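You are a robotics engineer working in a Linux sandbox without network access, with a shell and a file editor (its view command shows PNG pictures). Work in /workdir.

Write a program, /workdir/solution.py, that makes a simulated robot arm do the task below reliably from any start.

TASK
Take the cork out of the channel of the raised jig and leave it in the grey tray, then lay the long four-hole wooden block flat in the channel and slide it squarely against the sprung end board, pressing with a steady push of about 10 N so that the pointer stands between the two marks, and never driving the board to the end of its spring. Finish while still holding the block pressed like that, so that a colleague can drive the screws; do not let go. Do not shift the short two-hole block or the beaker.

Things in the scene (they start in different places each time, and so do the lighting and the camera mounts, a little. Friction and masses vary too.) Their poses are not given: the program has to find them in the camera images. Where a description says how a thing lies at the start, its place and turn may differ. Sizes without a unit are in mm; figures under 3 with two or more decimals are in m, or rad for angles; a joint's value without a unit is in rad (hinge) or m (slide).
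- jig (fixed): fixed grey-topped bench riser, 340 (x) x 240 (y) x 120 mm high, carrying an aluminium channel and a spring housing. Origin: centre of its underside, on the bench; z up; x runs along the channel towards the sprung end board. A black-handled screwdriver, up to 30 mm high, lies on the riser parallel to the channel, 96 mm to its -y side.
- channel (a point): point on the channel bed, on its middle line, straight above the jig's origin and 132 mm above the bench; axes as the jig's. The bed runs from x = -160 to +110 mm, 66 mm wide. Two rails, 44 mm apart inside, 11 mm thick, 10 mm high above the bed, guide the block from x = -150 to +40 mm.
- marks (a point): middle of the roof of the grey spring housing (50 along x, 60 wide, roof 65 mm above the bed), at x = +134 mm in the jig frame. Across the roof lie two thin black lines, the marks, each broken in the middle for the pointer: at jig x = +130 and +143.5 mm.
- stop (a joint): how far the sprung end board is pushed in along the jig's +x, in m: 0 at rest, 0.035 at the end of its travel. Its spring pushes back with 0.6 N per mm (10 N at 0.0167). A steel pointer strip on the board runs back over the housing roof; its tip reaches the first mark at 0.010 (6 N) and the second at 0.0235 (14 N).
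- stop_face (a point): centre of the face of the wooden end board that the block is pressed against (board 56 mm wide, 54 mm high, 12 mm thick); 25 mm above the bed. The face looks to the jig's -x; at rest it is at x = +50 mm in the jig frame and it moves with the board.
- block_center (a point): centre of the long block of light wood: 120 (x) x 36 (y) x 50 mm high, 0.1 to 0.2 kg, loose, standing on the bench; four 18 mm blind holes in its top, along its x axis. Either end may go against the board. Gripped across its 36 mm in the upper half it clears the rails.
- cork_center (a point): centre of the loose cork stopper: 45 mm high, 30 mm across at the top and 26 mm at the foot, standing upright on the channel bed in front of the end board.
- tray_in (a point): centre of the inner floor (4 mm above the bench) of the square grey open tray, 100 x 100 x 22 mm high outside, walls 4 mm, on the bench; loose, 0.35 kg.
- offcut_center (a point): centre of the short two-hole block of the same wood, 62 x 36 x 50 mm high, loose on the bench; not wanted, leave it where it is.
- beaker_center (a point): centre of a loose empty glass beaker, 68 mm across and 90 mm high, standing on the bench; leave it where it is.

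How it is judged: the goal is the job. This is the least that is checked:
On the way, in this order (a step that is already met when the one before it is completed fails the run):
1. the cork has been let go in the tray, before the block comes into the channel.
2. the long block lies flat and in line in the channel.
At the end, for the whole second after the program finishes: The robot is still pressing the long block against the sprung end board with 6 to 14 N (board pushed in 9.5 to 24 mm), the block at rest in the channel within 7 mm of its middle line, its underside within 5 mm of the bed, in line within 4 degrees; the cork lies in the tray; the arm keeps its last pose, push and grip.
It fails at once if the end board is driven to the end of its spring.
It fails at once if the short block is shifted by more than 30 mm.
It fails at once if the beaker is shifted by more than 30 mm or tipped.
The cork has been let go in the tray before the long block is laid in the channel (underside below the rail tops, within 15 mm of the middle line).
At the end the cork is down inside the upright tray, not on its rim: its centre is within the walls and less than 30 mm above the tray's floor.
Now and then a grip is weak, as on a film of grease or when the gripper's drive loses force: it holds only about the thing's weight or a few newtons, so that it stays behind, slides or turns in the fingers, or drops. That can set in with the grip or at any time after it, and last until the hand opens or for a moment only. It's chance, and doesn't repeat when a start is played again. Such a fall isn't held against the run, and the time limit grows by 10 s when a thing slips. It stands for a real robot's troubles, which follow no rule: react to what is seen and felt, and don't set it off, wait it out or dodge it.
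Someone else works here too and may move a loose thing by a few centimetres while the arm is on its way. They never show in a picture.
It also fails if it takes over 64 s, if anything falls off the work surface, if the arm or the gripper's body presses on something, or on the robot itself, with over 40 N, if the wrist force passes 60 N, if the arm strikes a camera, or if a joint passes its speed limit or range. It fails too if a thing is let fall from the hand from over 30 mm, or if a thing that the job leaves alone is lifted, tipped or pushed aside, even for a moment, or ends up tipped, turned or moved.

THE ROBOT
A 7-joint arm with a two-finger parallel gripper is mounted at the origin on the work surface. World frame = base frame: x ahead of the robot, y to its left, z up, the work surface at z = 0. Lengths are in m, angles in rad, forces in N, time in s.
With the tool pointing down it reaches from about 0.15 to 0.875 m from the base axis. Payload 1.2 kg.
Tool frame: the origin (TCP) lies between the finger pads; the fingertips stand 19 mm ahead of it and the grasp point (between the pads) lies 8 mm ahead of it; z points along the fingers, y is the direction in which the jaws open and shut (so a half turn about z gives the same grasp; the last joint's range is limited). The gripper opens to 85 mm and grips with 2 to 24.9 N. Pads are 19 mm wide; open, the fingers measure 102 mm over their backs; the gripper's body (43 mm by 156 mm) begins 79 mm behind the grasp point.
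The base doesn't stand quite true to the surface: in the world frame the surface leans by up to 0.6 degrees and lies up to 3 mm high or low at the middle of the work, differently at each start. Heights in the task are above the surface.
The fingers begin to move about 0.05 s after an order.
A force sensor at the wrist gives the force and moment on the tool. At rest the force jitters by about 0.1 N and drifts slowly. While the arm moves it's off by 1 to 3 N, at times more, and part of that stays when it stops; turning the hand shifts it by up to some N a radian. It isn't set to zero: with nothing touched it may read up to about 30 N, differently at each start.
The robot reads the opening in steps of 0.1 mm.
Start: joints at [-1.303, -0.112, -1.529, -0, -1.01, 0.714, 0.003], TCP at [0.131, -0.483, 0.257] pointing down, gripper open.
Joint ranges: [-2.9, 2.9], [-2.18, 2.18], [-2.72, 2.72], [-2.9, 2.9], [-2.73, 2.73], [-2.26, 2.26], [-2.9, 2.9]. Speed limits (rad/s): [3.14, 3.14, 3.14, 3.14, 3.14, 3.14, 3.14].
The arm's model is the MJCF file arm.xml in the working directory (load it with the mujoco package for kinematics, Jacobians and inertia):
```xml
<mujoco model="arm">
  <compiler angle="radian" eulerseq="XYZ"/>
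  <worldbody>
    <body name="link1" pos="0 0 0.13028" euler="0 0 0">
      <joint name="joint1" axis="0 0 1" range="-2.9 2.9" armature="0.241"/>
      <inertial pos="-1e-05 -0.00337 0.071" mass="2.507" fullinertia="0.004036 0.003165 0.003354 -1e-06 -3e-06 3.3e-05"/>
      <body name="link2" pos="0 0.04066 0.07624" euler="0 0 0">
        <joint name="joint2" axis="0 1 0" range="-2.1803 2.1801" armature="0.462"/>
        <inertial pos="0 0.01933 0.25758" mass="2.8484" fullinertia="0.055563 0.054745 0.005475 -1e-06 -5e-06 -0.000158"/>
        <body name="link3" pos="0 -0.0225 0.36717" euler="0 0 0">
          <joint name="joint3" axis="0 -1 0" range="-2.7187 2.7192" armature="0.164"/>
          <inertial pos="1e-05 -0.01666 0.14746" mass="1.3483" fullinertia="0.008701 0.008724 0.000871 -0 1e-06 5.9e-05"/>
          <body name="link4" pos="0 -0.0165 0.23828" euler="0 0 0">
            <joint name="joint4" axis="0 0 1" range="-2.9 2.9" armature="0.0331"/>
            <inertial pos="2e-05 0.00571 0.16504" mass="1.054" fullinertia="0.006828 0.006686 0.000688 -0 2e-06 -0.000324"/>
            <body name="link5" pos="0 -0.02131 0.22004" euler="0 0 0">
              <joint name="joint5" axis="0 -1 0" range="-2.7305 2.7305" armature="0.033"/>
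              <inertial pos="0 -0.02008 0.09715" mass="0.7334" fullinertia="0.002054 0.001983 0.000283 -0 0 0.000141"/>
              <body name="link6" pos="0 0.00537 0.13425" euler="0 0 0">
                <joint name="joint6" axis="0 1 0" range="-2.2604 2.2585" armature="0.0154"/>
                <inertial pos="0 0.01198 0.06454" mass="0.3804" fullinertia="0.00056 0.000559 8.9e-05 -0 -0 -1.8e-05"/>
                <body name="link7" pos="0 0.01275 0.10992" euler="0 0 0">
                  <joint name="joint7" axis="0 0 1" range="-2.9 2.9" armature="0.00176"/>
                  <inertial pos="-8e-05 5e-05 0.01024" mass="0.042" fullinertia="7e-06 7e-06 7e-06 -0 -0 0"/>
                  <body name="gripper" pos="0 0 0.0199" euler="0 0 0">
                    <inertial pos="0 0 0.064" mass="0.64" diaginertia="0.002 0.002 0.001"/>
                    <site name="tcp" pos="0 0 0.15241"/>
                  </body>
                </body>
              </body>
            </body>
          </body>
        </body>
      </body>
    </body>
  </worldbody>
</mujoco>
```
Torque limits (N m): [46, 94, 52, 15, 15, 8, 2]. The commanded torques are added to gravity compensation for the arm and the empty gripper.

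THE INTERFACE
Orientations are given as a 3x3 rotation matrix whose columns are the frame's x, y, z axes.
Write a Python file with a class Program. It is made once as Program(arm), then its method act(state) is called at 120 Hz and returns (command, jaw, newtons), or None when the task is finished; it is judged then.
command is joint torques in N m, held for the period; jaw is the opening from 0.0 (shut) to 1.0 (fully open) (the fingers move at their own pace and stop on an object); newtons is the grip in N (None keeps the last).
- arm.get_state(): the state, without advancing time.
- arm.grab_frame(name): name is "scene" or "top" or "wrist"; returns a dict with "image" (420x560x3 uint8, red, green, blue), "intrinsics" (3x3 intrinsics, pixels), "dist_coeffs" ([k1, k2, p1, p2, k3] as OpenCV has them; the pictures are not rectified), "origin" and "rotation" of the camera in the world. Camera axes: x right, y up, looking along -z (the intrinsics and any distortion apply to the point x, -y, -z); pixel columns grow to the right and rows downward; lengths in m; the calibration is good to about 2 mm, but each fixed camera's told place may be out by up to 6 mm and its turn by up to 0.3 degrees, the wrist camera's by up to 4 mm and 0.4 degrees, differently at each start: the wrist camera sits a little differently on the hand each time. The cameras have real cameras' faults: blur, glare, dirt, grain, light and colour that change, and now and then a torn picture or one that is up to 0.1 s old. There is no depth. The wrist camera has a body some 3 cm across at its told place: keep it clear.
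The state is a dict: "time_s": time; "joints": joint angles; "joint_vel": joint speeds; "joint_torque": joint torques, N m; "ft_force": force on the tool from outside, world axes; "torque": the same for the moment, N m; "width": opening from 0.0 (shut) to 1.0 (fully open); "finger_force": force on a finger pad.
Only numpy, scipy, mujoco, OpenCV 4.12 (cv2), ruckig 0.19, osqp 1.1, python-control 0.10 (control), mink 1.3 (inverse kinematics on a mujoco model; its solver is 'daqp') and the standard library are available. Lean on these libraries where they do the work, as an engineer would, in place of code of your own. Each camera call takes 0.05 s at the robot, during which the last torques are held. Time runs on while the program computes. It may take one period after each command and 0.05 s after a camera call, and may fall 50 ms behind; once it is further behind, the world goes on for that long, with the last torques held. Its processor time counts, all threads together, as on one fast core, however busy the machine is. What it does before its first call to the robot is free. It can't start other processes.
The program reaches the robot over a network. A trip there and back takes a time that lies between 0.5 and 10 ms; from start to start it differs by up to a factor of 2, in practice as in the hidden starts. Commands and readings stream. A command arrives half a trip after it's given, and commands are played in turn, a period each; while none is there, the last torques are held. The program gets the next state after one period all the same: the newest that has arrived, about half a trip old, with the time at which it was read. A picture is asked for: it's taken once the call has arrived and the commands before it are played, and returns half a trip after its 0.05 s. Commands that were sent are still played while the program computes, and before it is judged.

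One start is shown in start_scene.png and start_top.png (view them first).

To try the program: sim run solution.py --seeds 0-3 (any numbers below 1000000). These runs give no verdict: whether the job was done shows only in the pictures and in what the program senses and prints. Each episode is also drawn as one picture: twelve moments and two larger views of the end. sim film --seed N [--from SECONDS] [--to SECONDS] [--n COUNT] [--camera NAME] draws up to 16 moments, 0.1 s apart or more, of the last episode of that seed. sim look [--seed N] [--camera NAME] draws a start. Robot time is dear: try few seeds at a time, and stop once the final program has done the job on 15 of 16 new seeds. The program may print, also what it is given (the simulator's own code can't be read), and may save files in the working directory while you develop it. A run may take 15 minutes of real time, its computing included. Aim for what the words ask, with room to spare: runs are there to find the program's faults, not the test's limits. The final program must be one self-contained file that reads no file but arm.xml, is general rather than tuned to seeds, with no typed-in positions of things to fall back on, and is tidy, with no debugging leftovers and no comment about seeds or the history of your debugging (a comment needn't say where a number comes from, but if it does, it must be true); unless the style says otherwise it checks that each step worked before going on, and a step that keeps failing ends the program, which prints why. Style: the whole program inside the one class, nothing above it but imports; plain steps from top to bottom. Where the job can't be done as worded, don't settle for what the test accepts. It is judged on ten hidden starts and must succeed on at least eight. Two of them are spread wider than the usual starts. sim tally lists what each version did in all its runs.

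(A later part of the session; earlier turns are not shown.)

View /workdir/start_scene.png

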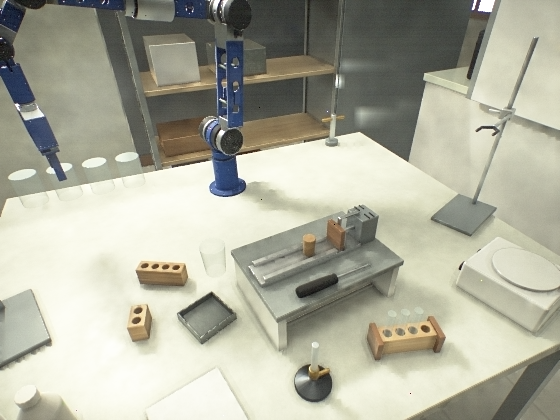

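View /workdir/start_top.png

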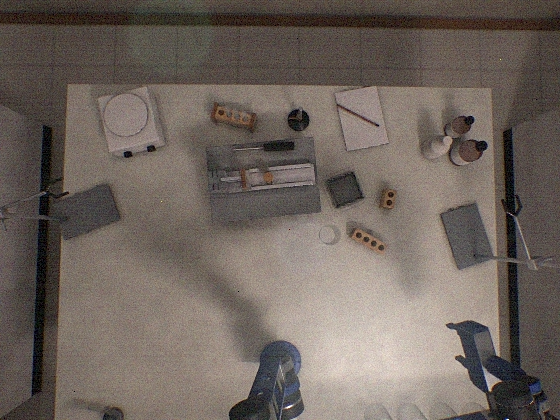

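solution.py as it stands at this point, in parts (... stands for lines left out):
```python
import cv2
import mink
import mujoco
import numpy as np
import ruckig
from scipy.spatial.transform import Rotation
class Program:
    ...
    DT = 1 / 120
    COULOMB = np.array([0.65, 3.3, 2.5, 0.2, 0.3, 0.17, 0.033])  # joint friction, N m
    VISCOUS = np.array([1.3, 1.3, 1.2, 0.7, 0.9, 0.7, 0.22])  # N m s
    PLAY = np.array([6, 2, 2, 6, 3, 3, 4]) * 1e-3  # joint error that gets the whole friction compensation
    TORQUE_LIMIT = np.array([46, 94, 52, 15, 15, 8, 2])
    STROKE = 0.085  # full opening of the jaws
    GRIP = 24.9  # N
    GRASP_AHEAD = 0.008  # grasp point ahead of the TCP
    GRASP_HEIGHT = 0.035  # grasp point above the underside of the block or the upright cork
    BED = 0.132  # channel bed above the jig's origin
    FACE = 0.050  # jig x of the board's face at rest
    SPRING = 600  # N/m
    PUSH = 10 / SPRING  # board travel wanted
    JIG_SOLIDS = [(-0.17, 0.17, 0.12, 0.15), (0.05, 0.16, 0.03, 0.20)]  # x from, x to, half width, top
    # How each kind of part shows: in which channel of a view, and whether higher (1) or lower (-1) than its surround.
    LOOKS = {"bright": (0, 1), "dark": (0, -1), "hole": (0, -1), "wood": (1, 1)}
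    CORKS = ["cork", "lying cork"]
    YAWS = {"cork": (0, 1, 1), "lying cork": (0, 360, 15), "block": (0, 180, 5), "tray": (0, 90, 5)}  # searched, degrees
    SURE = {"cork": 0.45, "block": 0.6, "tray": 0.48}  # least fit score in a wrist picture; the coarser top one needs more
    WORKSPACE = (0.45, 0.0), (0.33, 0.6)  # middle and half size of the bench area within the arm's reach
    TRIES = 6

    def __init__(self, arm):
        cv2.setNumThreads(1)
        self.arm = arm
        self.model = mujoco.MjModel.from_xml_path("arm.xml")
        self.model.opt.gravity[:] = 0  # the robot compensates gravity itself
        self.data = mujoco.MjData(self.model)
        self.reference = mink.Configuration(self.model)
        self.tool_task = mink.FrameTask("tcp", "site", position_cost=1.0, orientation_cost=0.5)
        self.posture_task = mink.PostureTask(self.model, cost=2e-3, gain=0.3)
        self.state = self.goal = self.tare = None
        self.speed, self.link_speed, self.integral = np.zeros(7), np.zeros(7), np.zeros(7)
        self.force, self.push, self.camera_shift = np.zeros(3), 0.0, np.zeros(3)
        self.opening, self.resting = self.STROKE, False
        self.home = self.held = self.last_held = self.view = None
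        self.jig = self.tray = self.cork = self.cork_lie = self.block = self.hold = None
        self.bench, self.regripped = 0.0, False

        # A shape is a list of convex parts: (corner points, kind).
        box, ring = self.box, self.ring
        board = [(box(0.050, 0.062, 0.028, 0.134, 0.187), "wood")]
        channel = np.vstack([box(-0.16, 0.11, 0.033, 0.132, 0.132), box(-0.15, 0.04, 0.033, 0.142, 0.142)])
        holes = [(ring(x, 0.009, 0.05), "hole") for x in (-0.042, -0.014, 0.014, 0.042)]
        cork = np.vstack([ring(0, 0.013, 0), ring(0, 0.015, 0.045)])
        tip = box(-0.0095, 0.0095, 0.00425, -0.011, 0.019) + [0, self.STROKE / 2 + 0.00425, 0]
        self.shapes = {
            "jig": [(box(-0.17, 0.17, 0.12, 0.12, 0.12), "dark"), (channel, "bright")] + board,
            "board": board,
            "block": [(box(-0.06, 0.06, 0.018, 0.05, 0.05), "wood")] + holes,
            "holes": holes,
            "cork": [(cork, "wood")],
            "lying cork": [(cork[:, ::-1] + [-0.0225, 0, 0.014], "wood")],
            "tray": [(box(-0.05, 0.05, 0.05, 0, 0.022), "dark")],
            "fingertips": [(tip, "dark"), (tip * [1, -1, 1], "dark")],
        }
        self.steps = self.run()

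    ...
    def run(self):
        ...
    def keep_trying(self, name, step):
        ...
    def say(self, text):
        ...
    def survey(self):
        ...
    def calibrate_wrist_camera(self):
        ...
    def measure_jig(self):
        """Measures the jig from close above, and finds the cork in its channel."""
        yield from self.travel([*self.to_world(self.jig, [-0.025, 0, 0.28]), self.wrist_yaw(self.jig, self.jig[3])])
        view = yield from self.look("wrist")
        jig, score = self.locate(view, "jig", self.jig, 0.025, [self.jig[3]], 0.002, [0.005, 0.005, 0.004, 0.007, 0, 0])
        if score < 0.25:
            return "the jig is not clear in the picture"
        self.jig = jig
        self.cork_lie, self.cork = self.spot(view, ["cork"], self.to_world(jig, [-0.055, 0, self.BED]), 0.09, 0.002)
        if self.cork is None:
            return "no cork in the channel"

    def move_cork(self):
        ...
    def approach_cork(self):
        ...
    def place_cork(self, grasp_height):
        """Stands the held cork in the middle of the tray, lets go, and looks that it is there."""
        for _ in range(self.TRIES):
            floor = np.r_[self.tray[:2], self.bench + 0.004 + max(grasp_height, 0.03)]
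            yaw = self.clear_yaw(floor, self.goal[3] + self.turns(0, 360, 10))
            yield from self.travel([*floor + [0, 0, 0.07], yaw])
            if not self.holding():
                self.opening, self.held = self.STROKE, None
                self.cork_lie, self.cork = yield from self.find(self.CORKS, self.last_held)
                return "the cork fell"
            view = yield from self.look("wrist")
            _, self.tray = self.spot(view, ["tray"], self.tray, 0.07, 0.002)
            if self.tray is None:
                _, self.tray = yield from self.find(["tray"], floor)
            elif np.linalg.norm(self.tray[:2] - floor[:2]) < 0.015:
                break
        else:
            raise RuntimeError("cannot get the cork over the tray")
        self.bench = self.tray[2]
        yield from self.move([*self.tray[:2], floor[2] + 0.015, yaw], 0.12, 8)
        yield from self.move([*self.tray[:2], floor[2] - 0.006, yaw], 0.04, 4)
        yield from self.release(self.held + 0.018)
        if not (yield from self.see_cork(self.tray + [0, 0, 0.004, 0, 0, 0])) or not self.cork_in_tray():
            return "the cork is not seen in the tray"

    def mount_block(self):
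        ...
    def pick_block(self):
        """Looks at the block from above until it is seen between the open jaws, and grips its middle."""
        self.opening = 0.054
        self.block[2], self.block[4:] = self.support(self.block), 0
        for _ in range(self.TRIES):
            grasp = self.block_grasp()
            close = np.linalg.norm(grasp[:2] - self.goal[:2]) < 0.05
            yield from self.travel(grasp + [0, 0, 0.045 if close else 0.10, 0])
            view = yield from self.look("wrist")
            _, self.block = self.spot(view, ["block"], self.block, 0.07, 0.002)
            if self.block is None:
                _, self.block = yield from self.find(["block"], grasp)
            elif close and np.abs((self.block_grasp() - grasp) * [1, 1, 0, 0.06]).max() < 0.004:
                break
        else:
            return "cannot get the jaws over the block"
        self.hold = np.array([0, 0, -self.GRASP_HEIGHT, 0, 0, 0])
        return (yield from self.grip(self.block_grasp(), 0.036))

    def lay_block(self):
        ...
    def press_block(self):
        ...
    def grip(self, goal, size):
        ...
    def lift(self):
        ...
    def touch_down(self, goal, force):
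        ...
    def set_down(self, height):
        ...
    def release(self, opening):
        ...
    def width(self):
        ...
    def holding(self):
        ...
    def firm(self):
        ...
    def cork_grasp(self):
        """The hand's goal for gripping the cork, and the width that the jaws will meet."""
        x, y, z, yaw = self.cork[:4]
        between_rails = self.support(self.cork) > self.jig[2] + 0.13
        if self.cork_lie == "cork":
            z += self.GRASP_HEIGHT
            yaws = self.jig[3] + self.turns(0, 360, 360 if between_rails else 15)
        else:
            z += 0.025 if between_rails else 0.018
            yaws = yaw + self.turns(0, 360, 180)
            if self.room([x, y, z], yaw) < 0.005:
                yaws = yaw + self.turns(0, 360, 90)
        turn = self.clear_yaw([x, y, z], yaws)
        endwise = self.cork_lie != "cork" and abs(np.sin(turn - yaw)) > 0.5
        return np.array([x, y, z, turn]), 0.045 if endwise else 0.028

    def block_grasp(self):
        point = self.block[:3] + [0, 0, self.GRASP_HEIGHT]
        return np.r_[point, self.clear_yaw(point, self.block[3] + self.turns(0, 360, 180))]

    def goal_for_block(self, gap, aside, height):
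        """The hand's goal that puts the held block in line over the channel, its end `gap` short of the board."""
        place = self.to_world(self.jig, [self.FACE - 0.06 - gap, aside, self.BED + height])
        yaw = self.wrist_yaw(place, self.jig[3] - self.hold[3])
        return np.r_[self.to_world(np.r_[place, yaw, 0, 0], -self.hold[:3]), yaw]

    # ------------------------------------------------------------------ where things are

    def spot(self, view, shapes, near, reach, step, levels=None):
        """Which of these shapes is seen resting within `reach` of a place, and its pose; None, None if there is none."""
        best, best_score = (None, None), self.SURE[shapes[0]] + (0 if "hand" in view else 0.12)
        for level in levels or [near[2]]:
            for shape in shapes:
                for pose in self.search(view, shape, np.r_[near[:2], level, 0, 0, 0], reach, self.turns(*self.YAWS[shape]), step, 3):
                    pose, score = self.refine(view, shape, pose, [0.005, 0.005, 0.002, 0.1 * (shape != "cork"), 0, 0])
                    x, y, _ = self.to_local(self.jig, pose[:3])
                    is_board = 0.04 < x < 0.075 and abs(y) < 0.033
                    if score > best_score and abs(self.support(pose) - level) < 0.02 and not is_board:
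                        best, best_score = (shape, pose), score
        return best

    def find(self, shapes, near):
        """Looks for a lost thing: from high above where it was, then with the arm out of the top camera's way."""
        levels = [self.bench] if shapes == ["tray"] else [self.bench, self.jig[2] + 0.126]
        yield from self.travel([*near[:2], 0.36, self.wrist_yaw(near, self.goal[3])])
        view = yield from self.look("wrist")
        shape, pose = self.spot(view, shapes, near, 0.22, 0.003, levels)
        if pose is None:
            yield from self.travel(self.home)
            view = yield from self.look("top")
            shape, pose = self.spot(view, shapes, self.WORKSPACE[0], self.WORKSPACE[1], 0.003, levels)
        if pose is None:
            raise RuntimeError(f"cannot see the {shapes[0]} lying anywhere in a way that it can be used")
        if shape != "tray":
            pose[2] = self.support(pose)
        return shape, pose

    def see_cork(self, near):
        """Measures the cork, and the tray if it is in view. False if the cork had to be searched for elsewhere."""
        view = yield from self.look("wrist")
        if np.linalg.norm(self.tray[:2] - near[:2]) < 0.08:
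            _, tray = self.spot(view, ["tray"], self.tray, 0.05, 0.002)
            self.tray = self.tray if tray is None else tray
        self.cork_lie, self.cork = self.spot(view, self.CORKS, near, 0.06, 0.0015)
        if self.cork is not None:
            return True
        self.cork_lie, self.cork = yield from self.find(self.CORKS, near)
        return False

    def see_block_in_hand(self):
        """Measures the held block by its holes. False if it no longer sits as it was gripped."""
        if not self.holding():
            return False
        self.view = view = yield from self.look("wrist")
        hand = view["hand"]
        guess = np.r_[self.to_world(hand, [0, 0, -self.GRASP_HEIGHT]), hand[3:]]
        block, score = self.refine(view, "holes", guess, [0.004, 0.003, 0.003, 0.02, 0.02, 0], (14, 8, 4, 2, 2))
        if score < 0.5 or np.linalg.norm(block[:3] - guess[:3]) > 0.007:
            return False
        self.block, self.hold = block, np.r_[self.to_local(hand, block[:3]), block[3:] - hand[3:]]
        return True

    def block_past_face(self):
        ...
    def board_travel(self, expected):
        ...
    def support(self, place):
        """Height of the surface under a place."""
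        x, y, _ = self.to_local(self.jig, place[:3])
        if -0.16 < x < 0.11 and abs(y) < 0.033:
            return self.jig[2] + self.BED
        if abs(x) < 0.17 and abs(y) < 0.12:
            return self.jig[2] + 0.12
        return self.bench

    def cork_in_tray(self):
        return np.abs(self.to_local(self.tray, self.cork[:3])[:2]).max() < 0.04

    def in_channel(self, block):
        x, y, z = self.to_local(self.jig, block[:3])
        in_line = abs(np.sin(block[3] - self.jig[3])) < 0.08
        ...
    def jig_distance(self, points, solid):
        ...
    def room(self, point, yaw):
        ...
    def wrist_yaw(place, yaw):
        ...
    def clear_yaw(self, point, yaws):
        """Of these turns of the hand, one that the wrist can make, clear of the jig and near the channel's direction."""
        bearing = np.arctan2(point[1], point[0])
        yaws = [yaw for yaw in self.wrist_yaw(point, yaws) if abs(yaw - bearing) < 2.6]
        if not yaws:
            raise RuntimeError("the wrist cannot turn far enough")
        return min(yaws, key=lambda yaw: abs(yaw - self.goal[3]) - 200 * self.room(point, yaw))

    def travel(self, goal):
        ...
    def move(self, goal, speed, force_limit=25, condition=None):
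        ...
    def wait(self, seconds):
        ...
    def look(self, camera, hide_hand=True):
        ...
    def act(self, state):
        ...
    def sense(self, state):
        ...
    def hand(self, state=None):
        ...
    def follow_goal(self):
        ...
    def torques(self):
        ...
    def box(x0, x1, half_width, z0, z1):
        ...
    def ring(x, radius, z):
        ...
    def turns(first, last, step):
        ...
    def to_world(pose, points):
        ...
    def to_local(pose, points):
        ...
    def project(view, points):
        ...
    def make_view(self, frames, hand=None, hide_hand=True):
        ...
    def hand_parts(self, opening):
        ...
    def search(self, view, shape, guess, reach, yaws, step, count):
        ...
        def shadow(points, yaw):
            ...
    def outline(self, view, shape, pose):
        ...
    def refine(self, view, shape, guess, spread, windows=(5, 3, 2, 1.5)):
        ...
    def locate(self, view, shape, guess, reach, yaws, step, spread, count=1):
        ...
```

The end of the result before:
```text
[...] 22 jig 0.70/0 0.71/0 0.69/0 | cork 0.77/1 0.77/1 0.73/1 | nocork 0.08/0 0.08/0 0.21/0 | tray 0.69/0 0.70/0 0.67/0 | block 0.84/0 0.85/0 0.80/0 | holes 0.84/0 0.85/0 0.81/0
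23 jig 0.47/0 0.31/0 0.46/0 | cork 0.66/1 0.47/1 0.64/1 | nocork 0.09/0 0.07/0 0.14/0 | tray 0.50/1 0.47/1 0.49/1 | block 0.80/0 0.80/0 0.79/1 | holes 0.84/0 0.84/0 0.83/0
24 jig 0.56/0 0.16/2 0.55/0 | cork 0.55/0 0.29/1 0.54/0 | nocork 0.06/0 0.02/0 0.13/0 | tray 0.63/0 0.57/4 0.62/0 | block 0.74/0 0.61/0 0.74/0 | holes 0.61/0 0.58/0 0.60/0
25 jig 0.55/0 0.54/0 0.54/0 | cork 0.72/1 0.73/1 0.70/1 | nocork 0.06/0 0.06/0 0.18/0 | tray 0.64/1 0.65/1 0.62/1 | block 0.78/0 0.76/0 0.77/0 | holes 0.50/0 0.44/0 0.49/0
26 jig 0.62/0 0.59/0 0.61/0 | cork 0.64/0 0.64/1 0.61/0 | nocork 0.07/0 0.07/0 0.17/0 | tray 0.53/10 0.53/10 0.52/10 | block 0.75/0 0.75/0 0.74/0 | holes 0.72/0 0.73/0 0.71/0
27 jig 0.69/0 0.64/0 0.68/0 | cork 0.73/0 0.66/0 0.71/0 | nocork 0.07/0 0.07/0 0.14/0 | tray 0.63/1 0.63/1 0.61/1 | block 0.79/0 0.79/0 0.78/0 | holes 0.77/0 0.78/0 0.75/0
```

```bash
cd /workdir; python - <<'E'
s=open('solution.py').read()
def R(a,b):
    global s
    assert s.count(a)==1,a
    s=s.replace(a,b)
R("""        yield from self.travel([*self.to_world(self.jig, [-0.025, 0, 0.28]), self.wrist_yaw(self.jig, self.jig[3])])
""","""        height = max(0.28, self.goal[2] + 0.03)  # each further try looks from higher up, out of any glare
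        yield from self.travel([*self.to_world(self.jig, [-0.025, 0, height]), self.wrist_yaw(self.jig, self.jig[3])])
""")
R("        if score < 0.25:\n","        if score < 0.15:\n")
R("""        self.cork_lie, self.cork = self.spot(view, ["cork"], self.to_world(jig, [-0.055, 0, self.BED]), 0.09, 0.002)
""","""        channel = self.to_world(jig, [-0.055, 0, self.BED])
        self.cork_lie, self.cork = self.spot(view, ["cork"], channel, 0.09, 0.002, least=0.27)
""")
R('self.tray, 0.07, 0.002)','self.tray, 0.07, 0.002, least=0.4)')
R('self.tray, 0.05, 0.002)','self.tray, 0.05, 0.002, least=0.4)')
R('self.block, 0.07, 0.002)','self.block, 0.07, 0.002, least=0.5)')
R("""        self.cork_lie, self.cork = self.spot(view, self.CORKS, near, 0.06, 0.0015)
""","""        least = 0.27 if self.on_bed(near) else 0.45  # in the channel there is no other wood to mistake for it
        self.cork_lie, self.cork = self.spot(view, self.CORKS, near, 0.06, 0.0015, least)
""")
R("near, reach, step, levels=None","near, reach, step, least, levels=None")
R('''and its pose; None, None if there is none."""''','''and its pose.

        Returns None, None if no fit scores above `least`.
        """''')
R("""(None, None), self.SURE[shapes[0]] + (0 if "hand" in view else 0.12)""","(None, None), least")
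R("""                for pose in self.search(view, shape, np.r_[near[:2], level, 0, 0, 0], reach, self.turns(*self.YAWS[shape]), step, 3):
""","""                guess, yaws = np.r_[near[:2], level, 0, 0, 0], self.turns(*self.YAWS[shape])
                for pose in self.search(view, shape, guess, reach, yaws, step, 3):
""")
R("near, 0.22, 0.003, levels)","near, 0.22, 0.003, least, levels)")
R("self.WORKSPACE[0], self.WORKSPACE[1], 0.003, levels)","*self.WORKSPACE, 0.003, least + 0.12, levels)")
R("""        levels = [self.bench] if""","""        least = 0.6 if shapes == ["block"] else 0.5
        levels = [self.bench] if""")
a=s.index("    SURE =");s=s[:a]+s[s.index("    WORKSPACE ="):]
R('"holes": holes,','"near holes": holes[1:],')
R('view, "holes", guess','view, "near holes", guess')
R("        between_rails = self.support(self.cork) > self.jig[2] + 0.13\n","        between_rails = self.on_bed(self.cork)\n")
R('''        x, y, _ = self.to_local(self.jig, place[:3])
        if -0.16 < x < 0.11 and abs(y) < 0.033:
            return self.jig[2] + self.BED
''','''        if self.on_bed(place):
            return self.jig[2] + self.BED
        x, y, _ = self.to_local(self.jig, place[:3])
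''')
R("    def cork_in_tray(",'''    def on_bed(self, place):
        x, y, _ = self.to_local(self.jig, place[:3])
        return -0.16 < x < 0.11 and abs(y) < 0.033

    def cork_in_tray(''')
R("""        return np.r_[point, self.clear_yaw(point, self.block[3] + self.turns(0, 360, 180))]
""","""        yaws = self.block[3] + self.turns(0, 360, 180)
        if self.in_channel(self.block):
            yaws = yaws[np.cos(yaws - self.jig[3]) > 0]
        return np.r_[point, self.clear_yaw(point, yaws)]
""")
R("clear of the jig and near the channel's direction","clear of the jig and with least turning")
open('solution.py','w').write(s)
E
cat solution.py; awk 'length>125' solution.py | wc -l
```

```text
import cv2
import mink
import mujoco
import numpy as np
import ruckig
from scipy.spatial.transform import Rotation


class Program:
    """Moves the cork to the tray, lays the long block in the channel and holds it pressed against the board.

    The job is the generator `run`; each `yield` in it lets one control period pass.
    A thing's pose is [x, y, z, yaw, pitch, roll] of the middle of its underside.
    The hand's pose is that of the grasp point, with z up the fingers and x towards the wrist camera.
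    """

    DT = 1 / 120
    COULOMB = np.array([0.65, 3.3, 2.5, 0.2, 0.3, 0.17, 0.033])  # joint friction, N m
    VISCOUS = np.array([1.3, 1.3, 1.2, 0.7, 0.9, 0.7, 0.22])  # N m s
    PLAY = np.array([6, 2, 2, 6, 3, 3, 4]) * 1e-3  # joint error that gets the whole friction compensation
    TORQUE_LIMIT = np.array([46, 94, 52, 15, 15, 8, 2])
    STROKE = 0.085  # full opening of the jaws
    GRIP = 24.9  # N
    GRASP_AHEAD = 0.008  # grasp point ahead of the TCP
    GRASP_HEIGHT = 0.035  # grasp point above the underside of the block or the upright cork
    BED = 0.132  # channel bed above the jig's origin
    FACE = 0.050  # jig x of the board's face at rest
    SPRING = 600  # N/m
    PUSH = 10 / SPRING  # board travel wanted
    JIG_SOLIDS = [(-0.17, 0.17, 0.12, 0.15), (0.05, 0.16, 0.03, 0.20)]  # x from, x to, half width, top
    # How each kind of part shows: in which channel of a view, and whether higher (1) or lower (-1) than its surround.
    LOOKS = {"bright": (0, 1), "dark": (0, -1), "hole": (0, -1), "wood": (1, 1)}
    CORKS = ["cork", "lying cork"]
    YAWS = {"cork": (0, 1, 1), "lying cork": (0, 360, 15), "block": (0, 180, 5), "tray": (0, 90, 5)}  # searched, degrees
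    WORKSPACE = (0.45, 0.0), (0.33, 0.6)  # middle and half size of the bench area within the arm's reach
    TRIES = 6

    def __init__(self, arm):
        cv2.setNumThreads(1)
        self.arm = arm
        self.model = mujoco.MjModel.from_xml_path("arm.xml")
        self.model.opt.gravity[:] = 0  # the robot compensates gravity itself
        self.data = mujoco.MjData(self.model)
        self.reference = mink.Configuration(self.model)
        self.tool_task = mink.FrameTask("tcp", "site", position_cost=1.0, orientation_cost=0.5)
        self.posture_task = mink.PostureTask(self.model, cost=2e-3, gain=0.3)
        self.state = self.goal = self.tare = None
        self.speed, self.link_speed, self.integral = np.zeros(7), np.zeros(7), np.zeros(7)
        self.force, self.push, self.camera_shift = np.zeros(3), 0.0, np.zeros(3)
        self.opening, self.resting = self.STROKE, False
        self.home = self.held = self.last_held = self.view = None
        self.jig = self.tray = self.cork = self.cork_lie = self.block = self.hold = None
        self.bench, self.regripped = 0.0, False

        # A shape is a list of convex parts: (corner points, kind).
        box, ring = self.box, self.ring
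        board = [(box(0.050, 0.062, 0.028, 0.134, 0.187), "wood")]
        channel = np.vstack([box(-0.16, 0.11, 0.033, 0.132, 0.132), box(-0.15, 0.04, 0.033, 0.142, 0.142)])
        holes = [(ring(x, 0.009, 0.05), "hole") for x in (-0.042, -0.014, 0.014, 0.042)]
        cork = np.vstack([ring(0, 0.013, 0), ring(0, 0.015, 0.045)])
        tip = box(-0.0095, 0.0095, 0.00425, -0.011, 0.019) + [0, self.STROKE / 2 + 0.00425, 0]
        self.shapes = {
            "jig": [(box(-0.17, 0.17, 0.12, 0.12, 0.12), "dark"), (channel, "bright")] + board,
            "board": board,
            "block": [(box(-0.06, 0.06, 0.018, 0.05, 0.05), "wood")] + holes,
            "near holes": holes[1:],
            "cork": [(cork, "wood")],
            "lying cork": [(cork[:, ::-1] + [-0.0225, 0, 0.014], "wood")],
            "tray": [(box(-0.05, 0.05, 0.05, 0, 0.022), "dark")],
            "fingertips": [(tip, "dark"), (tip * [1, -1, 1], "dark")],
        }
        self.steps = self.run()

    # ------------------------------------------------------------------ the job

    def run(self):
        try:
            yield from self.keep_trying("survey the bench", self.survey)
            yield from self.keep_trying("calibrate the wrist camera", self.calibrate_wrist_camera)
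            yield from self.keep_trying("measure the jig", self.measure_jig)
            yield from self.keep_trying("put the cork in the tray", self.move_cork)
            yield from self.keep_trying("press the block against the board", self.mount_block)
        except RuntimeError as reason:
            self.say(f"giving up: {reason}")

    def keep_trying(self, name, step):
        """Runs a step until it returns no trouble."""
        for _ in range(self.TRIES):
            trouble = yield from step()
            self.say(f"{name}: {trouble or 'done'}")
            if not trouble:
                return
        raise RuntimeError(f"could not {name}: {trouble}")

    def say(self, text):
        print(f"{self.state['time_s']:5.1f} s  {text}")

    def survey(self):
        """Finds the jig, the tray and the long block roughly, in the top camera."""
        view = yield from self.look("top")
        self.home = self.goal.copy()
        middle, reach = np.r_[self.WORKSPACE[0], 0, 0, 0, 0], self.WORKSPACE[1]
        spread = [0.01, 0.01, 0, 0.1, 0, 0]
        jigs = [self.locate(view, "jig", middle, reach, self.turns(first, first + 180, 2.5), 0.005, spread, 14)
                for first in (0, 180)]
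        self.jig, jig_score = max(jigs, key=lambda fit: fit[1])
        self.tray, tray_score = self.locate(view, "tray", middle, reach, self.turns(0, 90, 6), 0.004, spread, 4)
        self.block, block_score = self.locate(view, "block", middle, reach, self.turns(0, 180, 6), 0.003, spread, 3)
        if jig_score < 0.4 or min(tray_score, block_score) < 0.55:
            return f"unsure of the jig ({jig_score:.2f}), the tray ({tray_score:.2f}) or the block ({block_score:.2f})"

    def calibrate_wrist_camera(self):
        """Finds where the camera really sits on the hand, from where it sees the fingertips."""
        view = yield from self.look("wrist", hide_hand=False)
        seen, score = self.refine(view, "fingertips", view["hand"], [0.004, 0.004, 0.004, 0, 0, 0], (14, 8, 4, 2, 1.5))
        shift = -self.to_local(view["hand"], seen[:3])
        if score < 0.3 or np.abs(shift).max() > 0.009:
            yield from self.move(self.goal + [0.03, 0, 0.02, 0], 0.2)
            return "the fingertips are not clear in the picture"
        self.camera_shift = shift

    def measure_jig(self):
        """Measures the jig from close above, and finds the cork in its channel."""
        height = max(0.28, self.goal[2] + 0.03)  # each further try looks from higher up, out of any glare
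        yield from self.travel([*self.to_world(self.jig, [-0.025, 0, height]), self.wrist_yaw(self.jig, self.jig[3])])
        view = yield from self.look("wrist")
        jig, score = self.locate(view, "jig", self.jig, 0.025, [self.jig[3]], 0.002, [0.005, 0.005, 0.004, 0.007, 0, 0])
        if score < 0.15:
            return "the jig is not clear in the picture"
        self.jig = jig
        channel = self.to_world(jig, [-0.055, 0, self.BED])
        self.cork_lie, self.cork = self.spot(view, ["cork"], channel, 0.09, 0.002, least=0.27)
        if self.cork is None:
            return "no cork in the channel"

    def move_cork(self):
        trouble = yield from self.approach_cork()
        if trouble or self.cork_in_tray():
            return trouble
        grasp, size = self.cork_grasp()
        trouble = (yield from self.grip(grasp, size)) or (yield from self.lift())
        if trouble:
            yield from self.set_down(grasp[2])
            return trouble
        return (yield from self.place_cork(grasp[2] - self.cork[2]))

    def approach_cork(self):
        """Looks at the cork, standing or lying, until the open jaws are right above it or it is seen in the tray."""
        for _ in range(self.TRIES):
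            grasp, size = self.cork_grasp()
            self.opening, self.held = size + 0.028, None
            yield from self.travel(grasp + [0, 0, 0.042, 0])
            seen = yield from self.see_cork(self.cork)
            if seen and (self.cork_in_tray() or np.abs((self.cork_grasp()[0] - grasp) * [1, 1, 1, 0.03]).max() < 0.005):
                return None
        return "cannot get the jaws over the cork"

    def place_cork(self, grasp_height):
        """Stands the held cork in the middle of the tray, lets go, and looks that it is there."""
        for _ in range(self.TRIES):
            floor = np.r_[self.tray[:2], self.bench + 0.004 + max(grasp_height, 0.03)]
            yaw = self.clear_yaw(floor, self.goal[3] + self.turns(0, 360, 10))
            yield from self.travel([*floor + [0, 0, 0.07], yaw])
            if not self.holding():
                self.opening, self.held = self.STROKE, None
                self.cork_lie, self.cork = yield from self.find(self.CORKS, self.last_held)
                return "the cork fell"
            view = yield from self.look("wrist")
            _, self.tray = self.spot(view, ["tray"], self.tray, 0.07, 0.002, least=0.4)
            if self.tray is None:
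                _, self.tray = yield from self.find(["tray"], floor)
            elif np.linalg.norm(self.tray[:2] - floor[:2]) < 0.015:
                break
        else:
            raise RuntimeError("cannot get the cork over the tray")
        self.bench = self.tray[2]
        yield from self.move([*self.tray[:2], floor[2] + 0.015, yaw], 0.12, 8)
        yield from self.move([*self.tray[:2], floor[2] - 0.006, yaw], 0.04, 4)
        yield from self.release(self.held + 0.018)
        if not (yield from self.see_cork(self.tray + [0, 0, 0.004, 0, 0, 0])) or not self.cork_in_tray():
            return "the cork is not seen in the tray"

    def mount_block(self):
        trouble = yield from self.pick_block()
        if not trouble and not self.in_channel(self.block):
            trouble = yield from self.lay_block()
        if not trouble:
            trouble = yield from self.press_block()
        if trouble:
            yield from self.set_down(self.support(self.goal) + self.GRASP_HEIGHT)
        return trouble

    def pick_block(self):
        """Looks at the block from above until it is seen between the open jaws, and grips its middle."""
        self.opening = 0.054
        self.block[2], self.block[4:] = self.support(self.block), 0
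        for _ in range(self.TRIES):
            grasp = self.block_grasp()
            close = np.linalg.norm(grasp[:2] - self.goal[:2]) < 0.05
            yield from self.travel(grasp + [0, 0, 0.045 if close else 0.10, 0])
            view = yield from self.look("wrist")
            _, self.block = self.spot(view, ["block"], self.block, 0.07, 0.002, least=0.5)
            if self.block is None:
                _, self.block = yield from self.find(["block"], grasp)
            elif close and np.abs((self.block_grasp() - grasp) * [1, 1, 0, 0.06]).max() < 0.004:
                break
        else:
            return "cannot get the jaws over the block"
        self.hold = np.array([0, 0, -self.GRASP_HEIGHT, 0, 0, 0])
        return (yield from self.grip(self.block_grasp(), 0.036))

    def lay_block(self):
        """Carries the block over the channel and lowers it between the rails, short of the board."""
        trouble = yield from self.lift()
        if trouble:
            return trouble
        if not (yield from self.see_block_in_hand()) and not self.regripped:
            self.regripped = True
            return "the block has slipped in the fingers"
        yield from self.travel(self.goal_for_block(0.03, 0, 0.04))
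        if not self.holding():
            self.opening, self.held = 0.054, None
            _, self.block = yield from self.find(["block"], self.last_held)
            return "the block fell"
        for aside in (0, 0.003, -0.003):
            if not (yield from self.see_block_in_hand()):
                yield from self.move(self.goal_for_block(0.04, 0, 0.04), 0.1, 8)
                self.block = np.r_[self.goal, 0, 0]
                return "the block has slipped in the fingers"
            yield from self.move(self.goal_for_block(0.018, aside, 0.018), 0.1, 8)
            yield from self.wait(0.2)
            yield from self.touch_down(self.goal_for_block(0.018, aside, -0.006), 6)
            if (yield from self.see_block_in_hand()) and self.in_channel(self.block):
                return None
            yield from self.move(self.goal + [0, 0, 0.012, 0], 0.1)
        return "the block does not go in between the rails"

    def press_block(self):
        """Slides the block against the board until board, block and force sensor agree on the wanted push."""
        if not (yield from self.see_block_in_hand()):
            return "the block has slipped in the fingers"
        if abs(self.block_past_face() + 0.018) > 0.008:
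            start = self.goal_for_block(0.018, 0, 0)
            yield from self.move([*start[:2], self.goal[2] + 0.001, start[3]], 0.06, 10)
            if not (yield from self.see_block_in_hand()):
                return "the block has slipped in the fingers"
        along = np.array([np.cos(self.jig[3]), np.sin(self.jig[3]), 0, 0])
        at_rest, start = self.board_travel(0), self.goal.copy()
        travel, self.tare = self.block_past_face() - at_rest, self.force.copy()
        trouble = "the board does not come to the marks"
        for _ in range(self.TRIES):
            yield from self.move(self.goal + along * (self.PUSH - travel), 0.03, 15, self.firm)
            yield from self.wait(0.2)
            if not (yield from self.see_block_in_hand()) or not self.firm() or not self.in_channel(self.block):
                trouble = "the block has slipped in the fingers"
                break
            by_block, by_board = self.block_past_face() - at_rest, self.board_travel(self.PUSH) - at_rest
            self.say(f"push {self.push:.1f} N, board in by {by_board * 1000:.1f} mm, block by {by_block * 1000:.1f} mm")
            travel = np.median([by_block, by_board, self.push / self.SPRING])
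            if abs(by_block - travel) > 0.006:
                trouble = "the board does not follow the block"
                break
            if abs(travel - self.PUSH) < 0.0015:
                push = self.push
                yield from self.wait(0.4)
                if abs(self.push - push) < 1.5 and self.firm():
                    return None
                trouble = "the push did not stay steady"
                break
        yield from self.move(start + along * 0.01, 0.05)
        self.tare, self.push = None, 0.0
        self.block = np.r_[self.goal, 0, 0]
        return trouble

    # ------------------------------------------------------------------ handling

    def grip(self, goal, size):
        """Comes down around a thing of this width and closes on it."""
        yield from self.move([*goal[:2], self.goal[2], goal[3]], 0.1)
        if not (yield from self.move(goal, 0.08, 7)):
< truncated lines 281-504 >
...now.target_position = list(self.goal), list(goal)
        now.max_velocity, now.max_acceleration, now.max_jerk = [speed] * 3 + [1.5], [1.2] * 3 + [5], [8] * 3 + [30]
        now.synchronization = ruckig.Synchronization.Phase
        start, free, result = self.force.copy(), True, ruckig.Result.Working
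        while result == ruckig.Result.Working:
            if free and (np.linalg.norm(self.force - start) > force_limit or condition and not condition()):
                free = False
                now.control_interface, now.synchronization = ruckig.ControlInterface.Velocity, ruckig.Synchronization.No
                now.max_acceleration, now.max_jerk = [3] * 3 + [10], [100] * 3 + [300]
            result = planner.update(now, step)
            step.pass_to_input(now)
            self.goal = np.array(step.new_position)
            yield
        return free

    def wait(self, seconds):
        for _ in range(round(seconds / self.DT)):
            yield

    def look(self, camera, hide_hand=True):
        """Takes pictures with the arm at rest. Joint friction holds it until the next command."""
        yield from self.wait(0.15)
        for _ in range(50):
            if np.abs(self.link_speed).max() < 0.015:
                break
            yield
        self.resting = True
        yield
        frames = [self.arm.grab_frame(camera), self.arm.grab_frame(camera)]
        hand = self.hand(self.arm.get_state()) if camera == "wrist" else None
        frames.append(self.arm.grab_frame(camera))
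        self.resting = False
        return self.make_view(frames, hand, hide_hand)

    # ------------------------------------------------------------------ control

    def act(self, state):
        self.sense(state)
        if next(self.steps, "finished") == "finished":
            return None
        return self.torques(), self.opening / self.STROKE, self.GRIP

    def sense(self, state):
        before, self.state = self.state, state
        if before is None:
            self.force = state["ft_force"].copy()
            self.goal = self.hand()[:4]
            self.reference.update(state["joints"])
            self.posture_task.set_target(state["joints"])
            for _ in range(20):
                self.follow_goal()
        elif state["time_s"] > before["time_s"]:
            self.link_speed = (state["joints"] - before["joints"]) / (state["time_s"] - before["time_s"])
        if self.holding():
            self.last_held = self.goal.copy()
        self.force += 0.35 * (state["ft_force"] - self.force)
        if self.tare is not None:
            along = [np.cos(self.jig[3]), np.sin(self.jig[3]), 0]
            self.push += 0.1 * ((self.tare - self.force) @ along - self.push)

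    def hand(self, state=None):
        self.data.qpos[:] = (state or self.state)["joints"]
        mujoco.mj_kinematics(self.model, self.data)
        axes = self.data.site_xmat[0].reshape(3, 3)
        angles = Rotation.from_matrix(axes * [-1, 1, -1]).as_euler("ZYX")
        if self.goal is not None:
            angles[0] += 2 * np.pi * round((self.goal[3] - angles[0]) / (2 * np.pi))
        return np.r_[self.data.site_xpos[0] + self.GRASP_AHEAD * axes[:, 2], angles]

    def follow_goal(self):
        """One step of inverse kinematics for the reference arm; returns its joint speeds."""
        turn = mink.SO3.from_z_radians(self.goal[3]) @ mink.SO3.from_y_radians(np.pi)
        self.tool_task.set_target(mink.SE3.from_rotation_and_translation(turn, self.goal[:3] + [0, 0, self.GRASP_AHEAD]))
        self.posture_task.target_q[[0, 6]] = self.reference.q[[0, 6]]
        speed = mink.solve_ik(self.reference, [self.tool_task, self.posture_task], self.DT, "daqp", damping=1e-9)
        speed /= max(1, np.abs(speed).max() / 2.6)
        self.reference.integrate_inplace(speed, self.DT)
        return speed

    def torques(self):
        """Computed torque with friction compensation, and the push on the board fed forward."""
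        speed = self.follow_goal()
        acceleration, self.speed = np.clip((speed - self.speed) / self.DT, -15, 15), speed
        self.data.qpos[:], self.data.qvel[:] = self.reference.q, speed
        mujoco.mj_forward(self.model, self.data)
        inertia, jacobian = np.zeros((7, 7)), np.zeros((3, 7))
        mujoco.mj_fullM(self.model, self.data, inertia)
        mujoco.mj_jacSite(self.model, self.data, jacobian, None, 0)
        load = np.zeros(7)
        if self.tare is not None:
            load = np.clip(self.push, 0, 12) * np.array([np.cos(self.jig[3]), np.sin(self.jig[3]), 0]) @ jacobian
        if self.resting:
            return load
        # The readings lag the reference. The gears have play, so damping uses the links' speed as well as the motors'.
        error = self.reference.q - 2 * self.DT * speed - self.state["joints"]
        rate = speed - 1.5 * self.DT * acceleration - 0.65 * self.link_speed - 0.35 * self.state["joint_vel"]
        stiffness = 19 ** 2 * inertia + np.diag([0, 0, 0, 8, 8, 6, 1.5])
        damping = 35 * inertia + np.diag([0, 0, 0, 0.2, 0.2, 0.15, 0.03])
        self.integral += 3 * self.DT * stiffness @ (error - np.clip(error, -self.PLAY / 3, self.PLAY / 3))
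        self.integral = np.clip(self.integral, -self.COULOMB, self.COULOMB)
        friction = 0.85 * self.COULOMB * np.clip(speed / 0.01 + error / self.PLAY, -1, 1) + self.VISCOUS * speed
        torque = inertia @ acceleration + self.data.qfrc_bias + stiffness @ error + damping @ rate + self.integral + friction + load
        return np.clip(torque, -self.TORQUE_LIMIT, self.TORQUE_LIMIT)

    # ------------------------------------------------------------------ geometry

    @staticmethod
    def box(x0, x1, half_width, z0, z1):
        return np.array([[x, y, z] for x in (x0, x1) for y in (-half_width, half_width) for z in (z0, z1)])

    @staticmethod
    def ring(x, radius, z):
        return np.array([[x + radius * np.cos(a), radius * np.sin(a), z] for a in np.arange(20) * np.pi / 10])

    @staticmethod
    def turns(first, last, step):
        return np.radians(np.arange(first, last, step))

    @staticmethod
    def to_world(pose, points):
        return Rotation.from_euler("ZYX", pose[3:]).apply(points) + pose[:3]

    @staticmethod
    def to_local(pose, points):
        return Rotation.from_euler("ZYX", pose[3:]).apply(points - pose[:3], inverse=True)

    # ------------------------------------------------------------------ vision

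    @staticmethod
    def project(view, points):
        rays = (points.reshape(-1, 3) - view["origin"]) @ view["rotation"] * [1, -1, -1]
        x, y = rays[:, :2].T / np.maximum(rays[:, 2], 0.01)
        k1, k2, p1, p2, k3 = view["dist_coeffs"]
        r = np.minimum(x * x + y * y, 1.5)
        gain = 1 + r * (k1 + r * (k2 + r * k3))
        bent = np.c_[x * gain + 2 * p1 * x * y + p2 * (r + 2 * x * x), y * gain + 2 * p2 * x * y + p1 * (r + 2 * y * y)]
        pixels = bent * np.diag(view["intrinsics"])[:2] + view["intrinsics"][:2, 2]
        return pixels.reshape(*points.shape[:-1], 2).astype(np.float32)

    def make_view(self, frames, hand=None, hide_hand=True):
        """Merges three frames into log brightness and woodiness (red over blue), and marks what the hand hides."""
        a, b, c = (frame["image"] for frame in frames)
        median = np.maximum(np.minimum(a, b), np.minimum(np.maximum(a, b), c))
        red, green, blue = cv2.split(cv2.GaussianBlur(median.astype(np.float32), (0, 0), 0.7) + 10)
        view = dict(frames[1], clear=np.ones(red.shape, np.float32))
        view["channels"] = [np.log((red + green + blue) / 3), cv2.GaussianBlur(np.log(red / blue), (0, 0), 0.7)]
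        if hand is not None:
            view["hand"] = hand
            view["origin"] = view["origin"] + self.to_world(hand, self.camera_shift) - hand[:3]
            for part in self.hand_parts(self.width()) if hide_hand else []:
                outline = cv2.convexHull(self.project(view, self.to_world(hand, part)))
                cv2.fillConvexPoly(view["clear"], outline.astype(np.int32), 0)
        return view

    def hand_parts(self, opening):
        """Generous hulls of the two fingers and of the gripper's body, around the grasp point."""
        half = opening / 2
        finger = np.vstack([self.box(-0.012, 0.012, 0.007, -0.012, 0.02) + [0, half + 0.005, 0],
                            self.box(-0.017, 0.017, 0.010, 0.045, 0.075) + [0, half + 0.011, 0]])
        carriage = self.box(-0.02, 0.02, 0.02, 0.073, 0.08) + [0, half + 0.021, 0]
        return [finger, finger * [1, -1, 1], carriage, carriage * [1, -1, 1], self.box(-0.018, 0.018, 0.078, 0.079, 0.10)]

    def search(self, view, shape, guess, reach, yaws, step, count):
        """The best few poses within `reach` of the guess, by matching edges in the picture rectified to a level plane."""
        shape = self.shapes[shape]
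        eye, level = view["origin"], self.to_world(guess, shape[0][0])[:, 2].max()

        def shadow(points, yaw):
            rays = self.to_world(np.r_[guess[:3], yaw, guess[4:]], points) - eye
            return (eye + rays * (level - eye[2]) / rays[:, 2:] - guess[:3])[:, :2] / step

        shadows = [[shadow(points, yaw) for points, _ in shape] for yaw in yaws]
        size = int(max(np.abs(part).max() for parts in shadows for part in parts)) + 3
        cells = [int(r / step) for r in np.broadcast_to(reach, 2)]
        xs, ys = np.meshgrid(*(guess[i] + step * np.arange(-cells[i] - size, cells[i] + size + 1) for i in (0, 1)))
        pixels = self.project(view, np.dstack([xs, ys, np.full_like(xs, level)]))
        clear = cv2.erode(cv2.remap(view["clear"], pixels, None, cv2.INTER_NEAREST), np.ones((3, 3)))
        edges = {}
        for channel in {self.LOOKS[kind][0] for _, kind in shape}:
            flat = cv2.remap(view["channels"][channel], pixels, None, cv2.INTER_LINEAR)
            gx, gy = cv2.Sobel(flat, -1, 1, 0, scale=1 / 8), cv2.Sobel(flat, -1, 0, 1, scale=1 / 8)
            unit = clear / (np.hypot(gx, gy) + 0.035)
            edges[channel] = -cv2.Sobel(gx * unit, -1, 1, 0) - cv2.Sobel(gy * unit, -1, 0, 1)
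        scores = []
        for parts in shadows:
            stencils = {channel: np.zeros((2 * size + 1,) * 2, np.float32) for channel in edges}
            for part, (_, kind) in zip(parts, shape):
                channel, sign = self.LOOKS[kind]
                fine = np.zeros((6 * size + 3,) * 2, np.uint8)
                cv2.fillConvexPoly(fine, cv2.convexHull(np.int32(((part + size) * 3 + 1) * 16)), 255, shift=4)
                stencils[channel] += np.float32(sign) * cv2.resize(fine, None, fx=1 / 3, fy=1 / 3, interpolation=cv2.INTER_AREA)
            scores.append(sum(cv2.matchTemplate(edges[c], stencils[c], cv2.TM_CCORR) for c in edges))
        best, turn = np.max(scores, axis=0), np.argmax(scores, axis=0)
        poses = []
        for _ in range(count):
            row, col = np.unravel_index(best.argmax(), best.shape)
            poses.append(np.r_[xs[row + size, col + size], ys[row + size, col + size], guess[2], yaws[turn[row, col]], guess[4:]])
            cv2.circle(best, (int(col), int(row)), max(size // 4, 3), float(best.min()), -1)
        return poses

    def outline(self, view, shape, pose):
        """Points along the outlines of a shape's parts as this view shows them, their outward normals and parts."""
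        points, normals, parts = [], [], []
        for index, (corners, kind) in enumerate(shape):
            placed = self.to_world(pose, corners)
            pixels = self.project(view, placed)
            hull = cv2.convexHull(pixels, returnPoints=False).ravel()
            for a, b in zip(hull, np.roll(hull, -1)):
                outward, sight = (placed[a] + placed[b]) / 2 - placed.mean(axis=0), view["origin"] - placed[a]
                if kind == "hole" and outward @ sight < -0.1 * np.linalg.norm(outward) * sight[2]:
                    continue  # on the far side of a hole its wall shows, and may be as bright as the top
                edge = pixels[b] - pixels[a]
                length = np.hypot(*edge) + 1e-6
                n = int(np.clip(length / 2.5, 1, 60))
                points.append(corners[a] + (np.arange(n)[:, None] + 0.5) / n * (corners[b] - corners[a]))
                normals += [[edge[1] / length, -edge[0] / length]] * n
                parts += [index] * n
        return np.vstack(points), np.array(normals), np.array(parts)

    def refine(self, view, shape, guess, spread, windows=(5, 3, 2, 1.5)):
        """Fits the outline to the picture's edges. `spread` is how far each number of the guess may be out.

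        Returns the pose and a score from 0 to 1 for how much of the outline is borne out.
        """
        shape, pose, spread = self.shapes[shape], np.array(guess, float), np.array(spread, float)
        channel, sign = np.array([self.LOOKS[kind] for _, kind in shape]).T
        for window in windows:
            points, normals, parts = self.outline(view, shape, pose)
            pixels = self.project(view, self.to_world(pose, points))
            offsets = np.arange(-window - 1, window + 1.1, 0.5)
            lines = np.float32(pixels[:, None] + offsets[:, None] * normals[:, None])
            light, wood, clear = (cv2.remap(image, lines, None, cv2.INTER_LINEAR) for image in (*view["channels"], view["clear"]))
            seen = clear.min(axis=1) > 0.99
            if seen.mean() < 0.3:
                return pose, 0.0
            profile = np.where(channel[parts, None], wood, light)
            slope = np.maximum((profile[:, :-4] - profile[:, 4:]) * sign[parts, None] / 2, 0) * seen[:, None]
            offsets = offsets[2:-2]
            vote = (slope * np.exp(-0.5 * (offsets / window) ** 2)) ** 4 + 1e-12
            miss = vote @ offsets / vote.sum(axis=1)
            strength = slope.max(axis=1) / (slope.max(axis=1) + 0.04)
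            moved = [self.project(view, self.to_world(pose + 1e-3 * axis, points)) for axis in np.eye(6)]
            jacobian = np.einsum("kni,ni->nk", np.array(moved) - pixels, normals) / 1e-3 * spread
            so_far = (pose - guess) / np.maximum(spread, 1e-9)
            change = np.zeros(6)
            for _ in range(4):
                weight = 0.1 * strength ** 2 / (1 + (2.5 * (miss - jacobian @ change) / window) ** 2)
                change = np.linalg.solve(jacobian.T * weight @ jacobian + np.eye(6), jacobian.T @ (weight * miss) - so_far)
            pose += change * spread
        support = strength * np.exp(-0.5 * (miss - jacobian @ change) ** 2)
        shares = [support[seen & (parts == i)].mean() if seen[parts == i].mean() > 0.25 else 0.3 for i in range(len(shape))]
        return pose, np.exp(np.log(np.add(shares, 0.02)).mean())

    def locate(self, view, shape, guess, reach, yaws, step, spread, count=1):
        fits = [self.refine(view, shape, pose, spread) for pose in self.search(view, shape, guess, reach, yaws, step, count)]
        return max(fits, key=lambda fit: fit[1])
4
```

```bash
cd /workdir; python - <<'E'
s=open('solution.py').read()
def R(a,b):
    global s
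    assert s.count(a)==1,a
    s=s.replace(a,b)
R("""        yield from self.travel([*near[:2], 0.36, self.wrist_yaw(near, self.goal[3])])
""","""        above = np.r_[near[:2], 0.36]
        yield from self.travel([*above, self.clear_yaw(above, self.goal[3] + self.turns(0, 360, 30))])
""")
R("abs(yaw - bearing) < 2.6","abs(yaw - bearing) < 2.4")
a=s.index("        self.state = self.goal = self.tare");b=s.index("\n        # A shape is")
s=s[:a]+'''        self.state = None
        self.goal = self.home = None  # [x, y, z, yaw] for the hand: now, and at the start
        self.speed, self.link_speed, self.integral = np.zeros(7), np.zeros(7), np.zeros(7)
        self.resting = False  # true while pictures are being taken
        self.force, self.tare, self.push = np.zeros(3), None, 0.0  # smoothed force, its zero, and the push on the board
        self.opening = self.STROKE
        self.held = self.last_held = None  # width of the thing gripped, and where the hand last had it
        self.camera_shift, self.bench = np.zeros(3), 0.0  # wrist camera's offset from its told place; bench height
        self.jig = self.tray = self.cork = self.block = None  # poses
        self.cork_lie = None  # which of CORKS the cork is
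        self.hold = self.view = None  # the block's pose in the hand, and the view it was measured in
        self.regripped = False
'''+s[b:]
R("""        if not (yield from self.see_block_in_hand()) and not self.regripped:
""","""        # A block that sits askew gets one fresh grip here. After that it is set down in the channel to lie flat.
        if not (yield from self.see_block_in_hand()) and not self.regripped:
""")
R("""        torque = inertia @ acceleration + self.data.qfrc_bias + stiffness @ error + damping @ rate + self.integral + friction + load
""","""        feedback = stiffness @ error + damping @ rate + self.integral
        torque = inertia @ acceleration + self.data.qfrc_bias + friction + load + feedback
""")
R("""                stencils[channel] += np.float32(sign) * cv2.resize(fine, None, fx=1 / 3, fy=1 / 3, interpolation=cv2.INTER_AREA)
""","""                cover = cv2.resize(fine, None, fx=1 / 3, fy=1 / 3, interpolation=cv2.INTER_AREA)
                stencils[channel] += np.float32(sign) * cover
""")
R("""            poses.append(np.r_[xs[row + size, col + size], ys[row + size, col + size], guess[2], yaws[turn[row, col]], guess[4:]])
""","""            cell = row + size, col + size
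            poses.append(np.r_[xs[cell], ys[cell], guess[2], yaws[turn[row, col]], guess[4:]])
""")
R("""            light, wood, clear = (cv2.remap(image, lines, None, cv2.INTER_LINEAR) for image in (*view["channels"], view["clear"]))
""","""            light, wood, clear = (cv2.remap(image, lines, None, cv2.INTER_LINEAR)
                                  for image in (*view["channels"], view["clear"]))
""")
R("""spread, count=1):
""",'''spread, count=1):
        """Searches, refines each candidate, and returns the best pose with its score."""
''')
R("""    def move_cork(self):
""",'''    def move_cork(self):
        """One try at taking the cork from wherever it is to the tray."""
''')
R("""    def mount_block(self):
""",'''    def mount_block(self):
        """One try at gripping, laying and pressing the block. After trouble it is set down for the next try."""
''')
open('solution.py','w').write(s)
E
sim run solution.py --seeds 1000-1007 | grep -v 'survey the bench: done\|camera: done\|jig: done'
```

```text
seed 1000: ran (29.35 s, 0.48 s of it while the program computed)
  peaks (forces smoothed over 0.04 s; joint_speed as a share of its limit): {'wrist_N': 11.39, 'joint_speed': 0.43}; upsets: ['tray was moved 30 mm at 7.5 s']
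  printed:
     13.7 s  put the cork in the tray: done
     26.8 s  push 9.1 N, board in by 14.1 mm, block by 14.3 mm
     27.5 s  push 11.2 N, board in by 16.9 mm, block by 17.0 mm
     28.1 s  press the block against the board: done
seed 1001: ran (30.71 s, 0.5 s of it while the program computed)
  peaks (forces smoothed over 0.04 s; joint_speed as a share of its limit): {'wrist_N': 12.73, 'joint_speed': 0.43}; upsets: ['tray was moved 31 mm at 7.8 s']
  printed:
     13.8 s  put the cork in the tray: done
     28.1 s  push 9.9 N, board in by 13.2 mm, block by 14.3 mm
     28.9 s  push 11.7 N, board in by 15.4 mm, block by 16.6 mm
     29.4 s  press the block against the board: done
seed 1002: ran (26.64 s, 0.47 s of it while the program computed)
  peaks (forces smoothed over 0.04 s; joint_speed as a share of its limit): {'wrist_N': 11.24, 'joint_speed': 0.46}
  printed:
     11.8 s  put the cork in the tray: done
     24.8 s  push 9.8 N, board in by 15.2 mm, block by 15.2 mm
     25.3 s  press the block against the board: done
seed 1003: ran (30.42 s, 0.47 s of it while the program computed)
  peaks (forces smoothed over 0.04 s; joint_speed as a share of its limit): {'wrist_N': 11.84, 'joint_speed': 0.38}; upsets: ['tray was moved 34 mm at 8.4 s']
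  printed:
     14.8 s  put the cork in the tray: done
     27.8 s  push 9.3 N, board in by 13.5 mm, block by 14.6 mm
     28.6 s  push 10.9 N, board in by 15.6 mm, block by 16.7 mm
     29.1 s  press the block against the board: done
seed 1004: ran (28.65 s, 0.46 s of it while the program computed)
  peaks (forces smoothed over 0.04 s; joint_speed as a share of its limit): {'wrist_N': 11.59, 'joint_speed': 0.34}; upsets: ['tray was moved 32 mm at 7.3 s']
  printed:
     13.7 s  put the cork in the tray: done
     26.1 s  push 9.5 N, board in by 13.6 mm, block by 14.4 mm
     26.8 s  push 10.8 N, board in by 16.0 mm, block by 16.9 mm
     27.4 s  press the block against the board: done
seed 1005: ran (28.6 s, 0.51 s of it while the program computed)
  peaks (forces smoothed over 0.04 s; joint_speed as a share of its limit): {'wrist_N': 13.08, 'joint_speed': 0.38}
  printed:
     13.0 s  put the cork in the tray: done
     26.0 s  push 10.2 N, board in by 13.1 mm, block by 13.7 mm
     26.8 s  push 12.1 N, board in by 15.9 mm, block by 16.5 mm
     27.3 s  press the block against the board: done
seed 1006: ran (30.78 s, 0.51 s of it while the program computed)
  peaks (forces smoothed over 0.04 s; joint_speed as a share of its limit): {'wrist_N': 13.23, 'joint_speed': 0.39}; upsets: ['tray was moved 27 mm at 9.5 s']
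  printed:
     15.2 s  put the cork in the tray: done
     28.2 s  push 11.0 N, board in by 13.8 mm, block by 14.0 mm
     28.9 s  push 12.4 N, board in by 16.7 mm, block by 16.8 mm
     29.5 s  press the block against the board: done
seed 1007: ran (31.08 s, 0.5 s of it while the program computed)
  peaks (forces smoothed over 0.04 s; joint_speed as a share of its limit): {'wrist_N': 10.93, 'joint_speed': 0.46}; upsets: ['tray was moved 19 mm at 7.7 s']
  printed:
     13.9 s  put the cork in the tray: done
     28.5 s  push 8.8 N, board in by 13.6 mm, block by 14.1 mm
     29.2 s  push 10.7 N, board in by 16.1 mm, block by 16.8 mm
     29.8 s  press the block against the board: done
seed 1000 drawn, picture: /workdir/pics/film_66_1000.png
seed 1001 drawn, picture: /workdir/pics/film_66_1001.png
seed 1002 drawn, picture: /workdir/pics/film_66_1002.png
seed 1003 drawn, picture: /workdir/pics/film_66_1003.png
seed 1004 drawn, picture: /workdir/pics/film_66_1004.png
seed 1005 drawn, picture: /workdir/pics/film_66_1005.png
seed 1006 drawn, picture: /workdir/pics/film_66_1006.png
seed 1007 drawn, picture: /workdir/pics/film_66_1007.png
8 run
```

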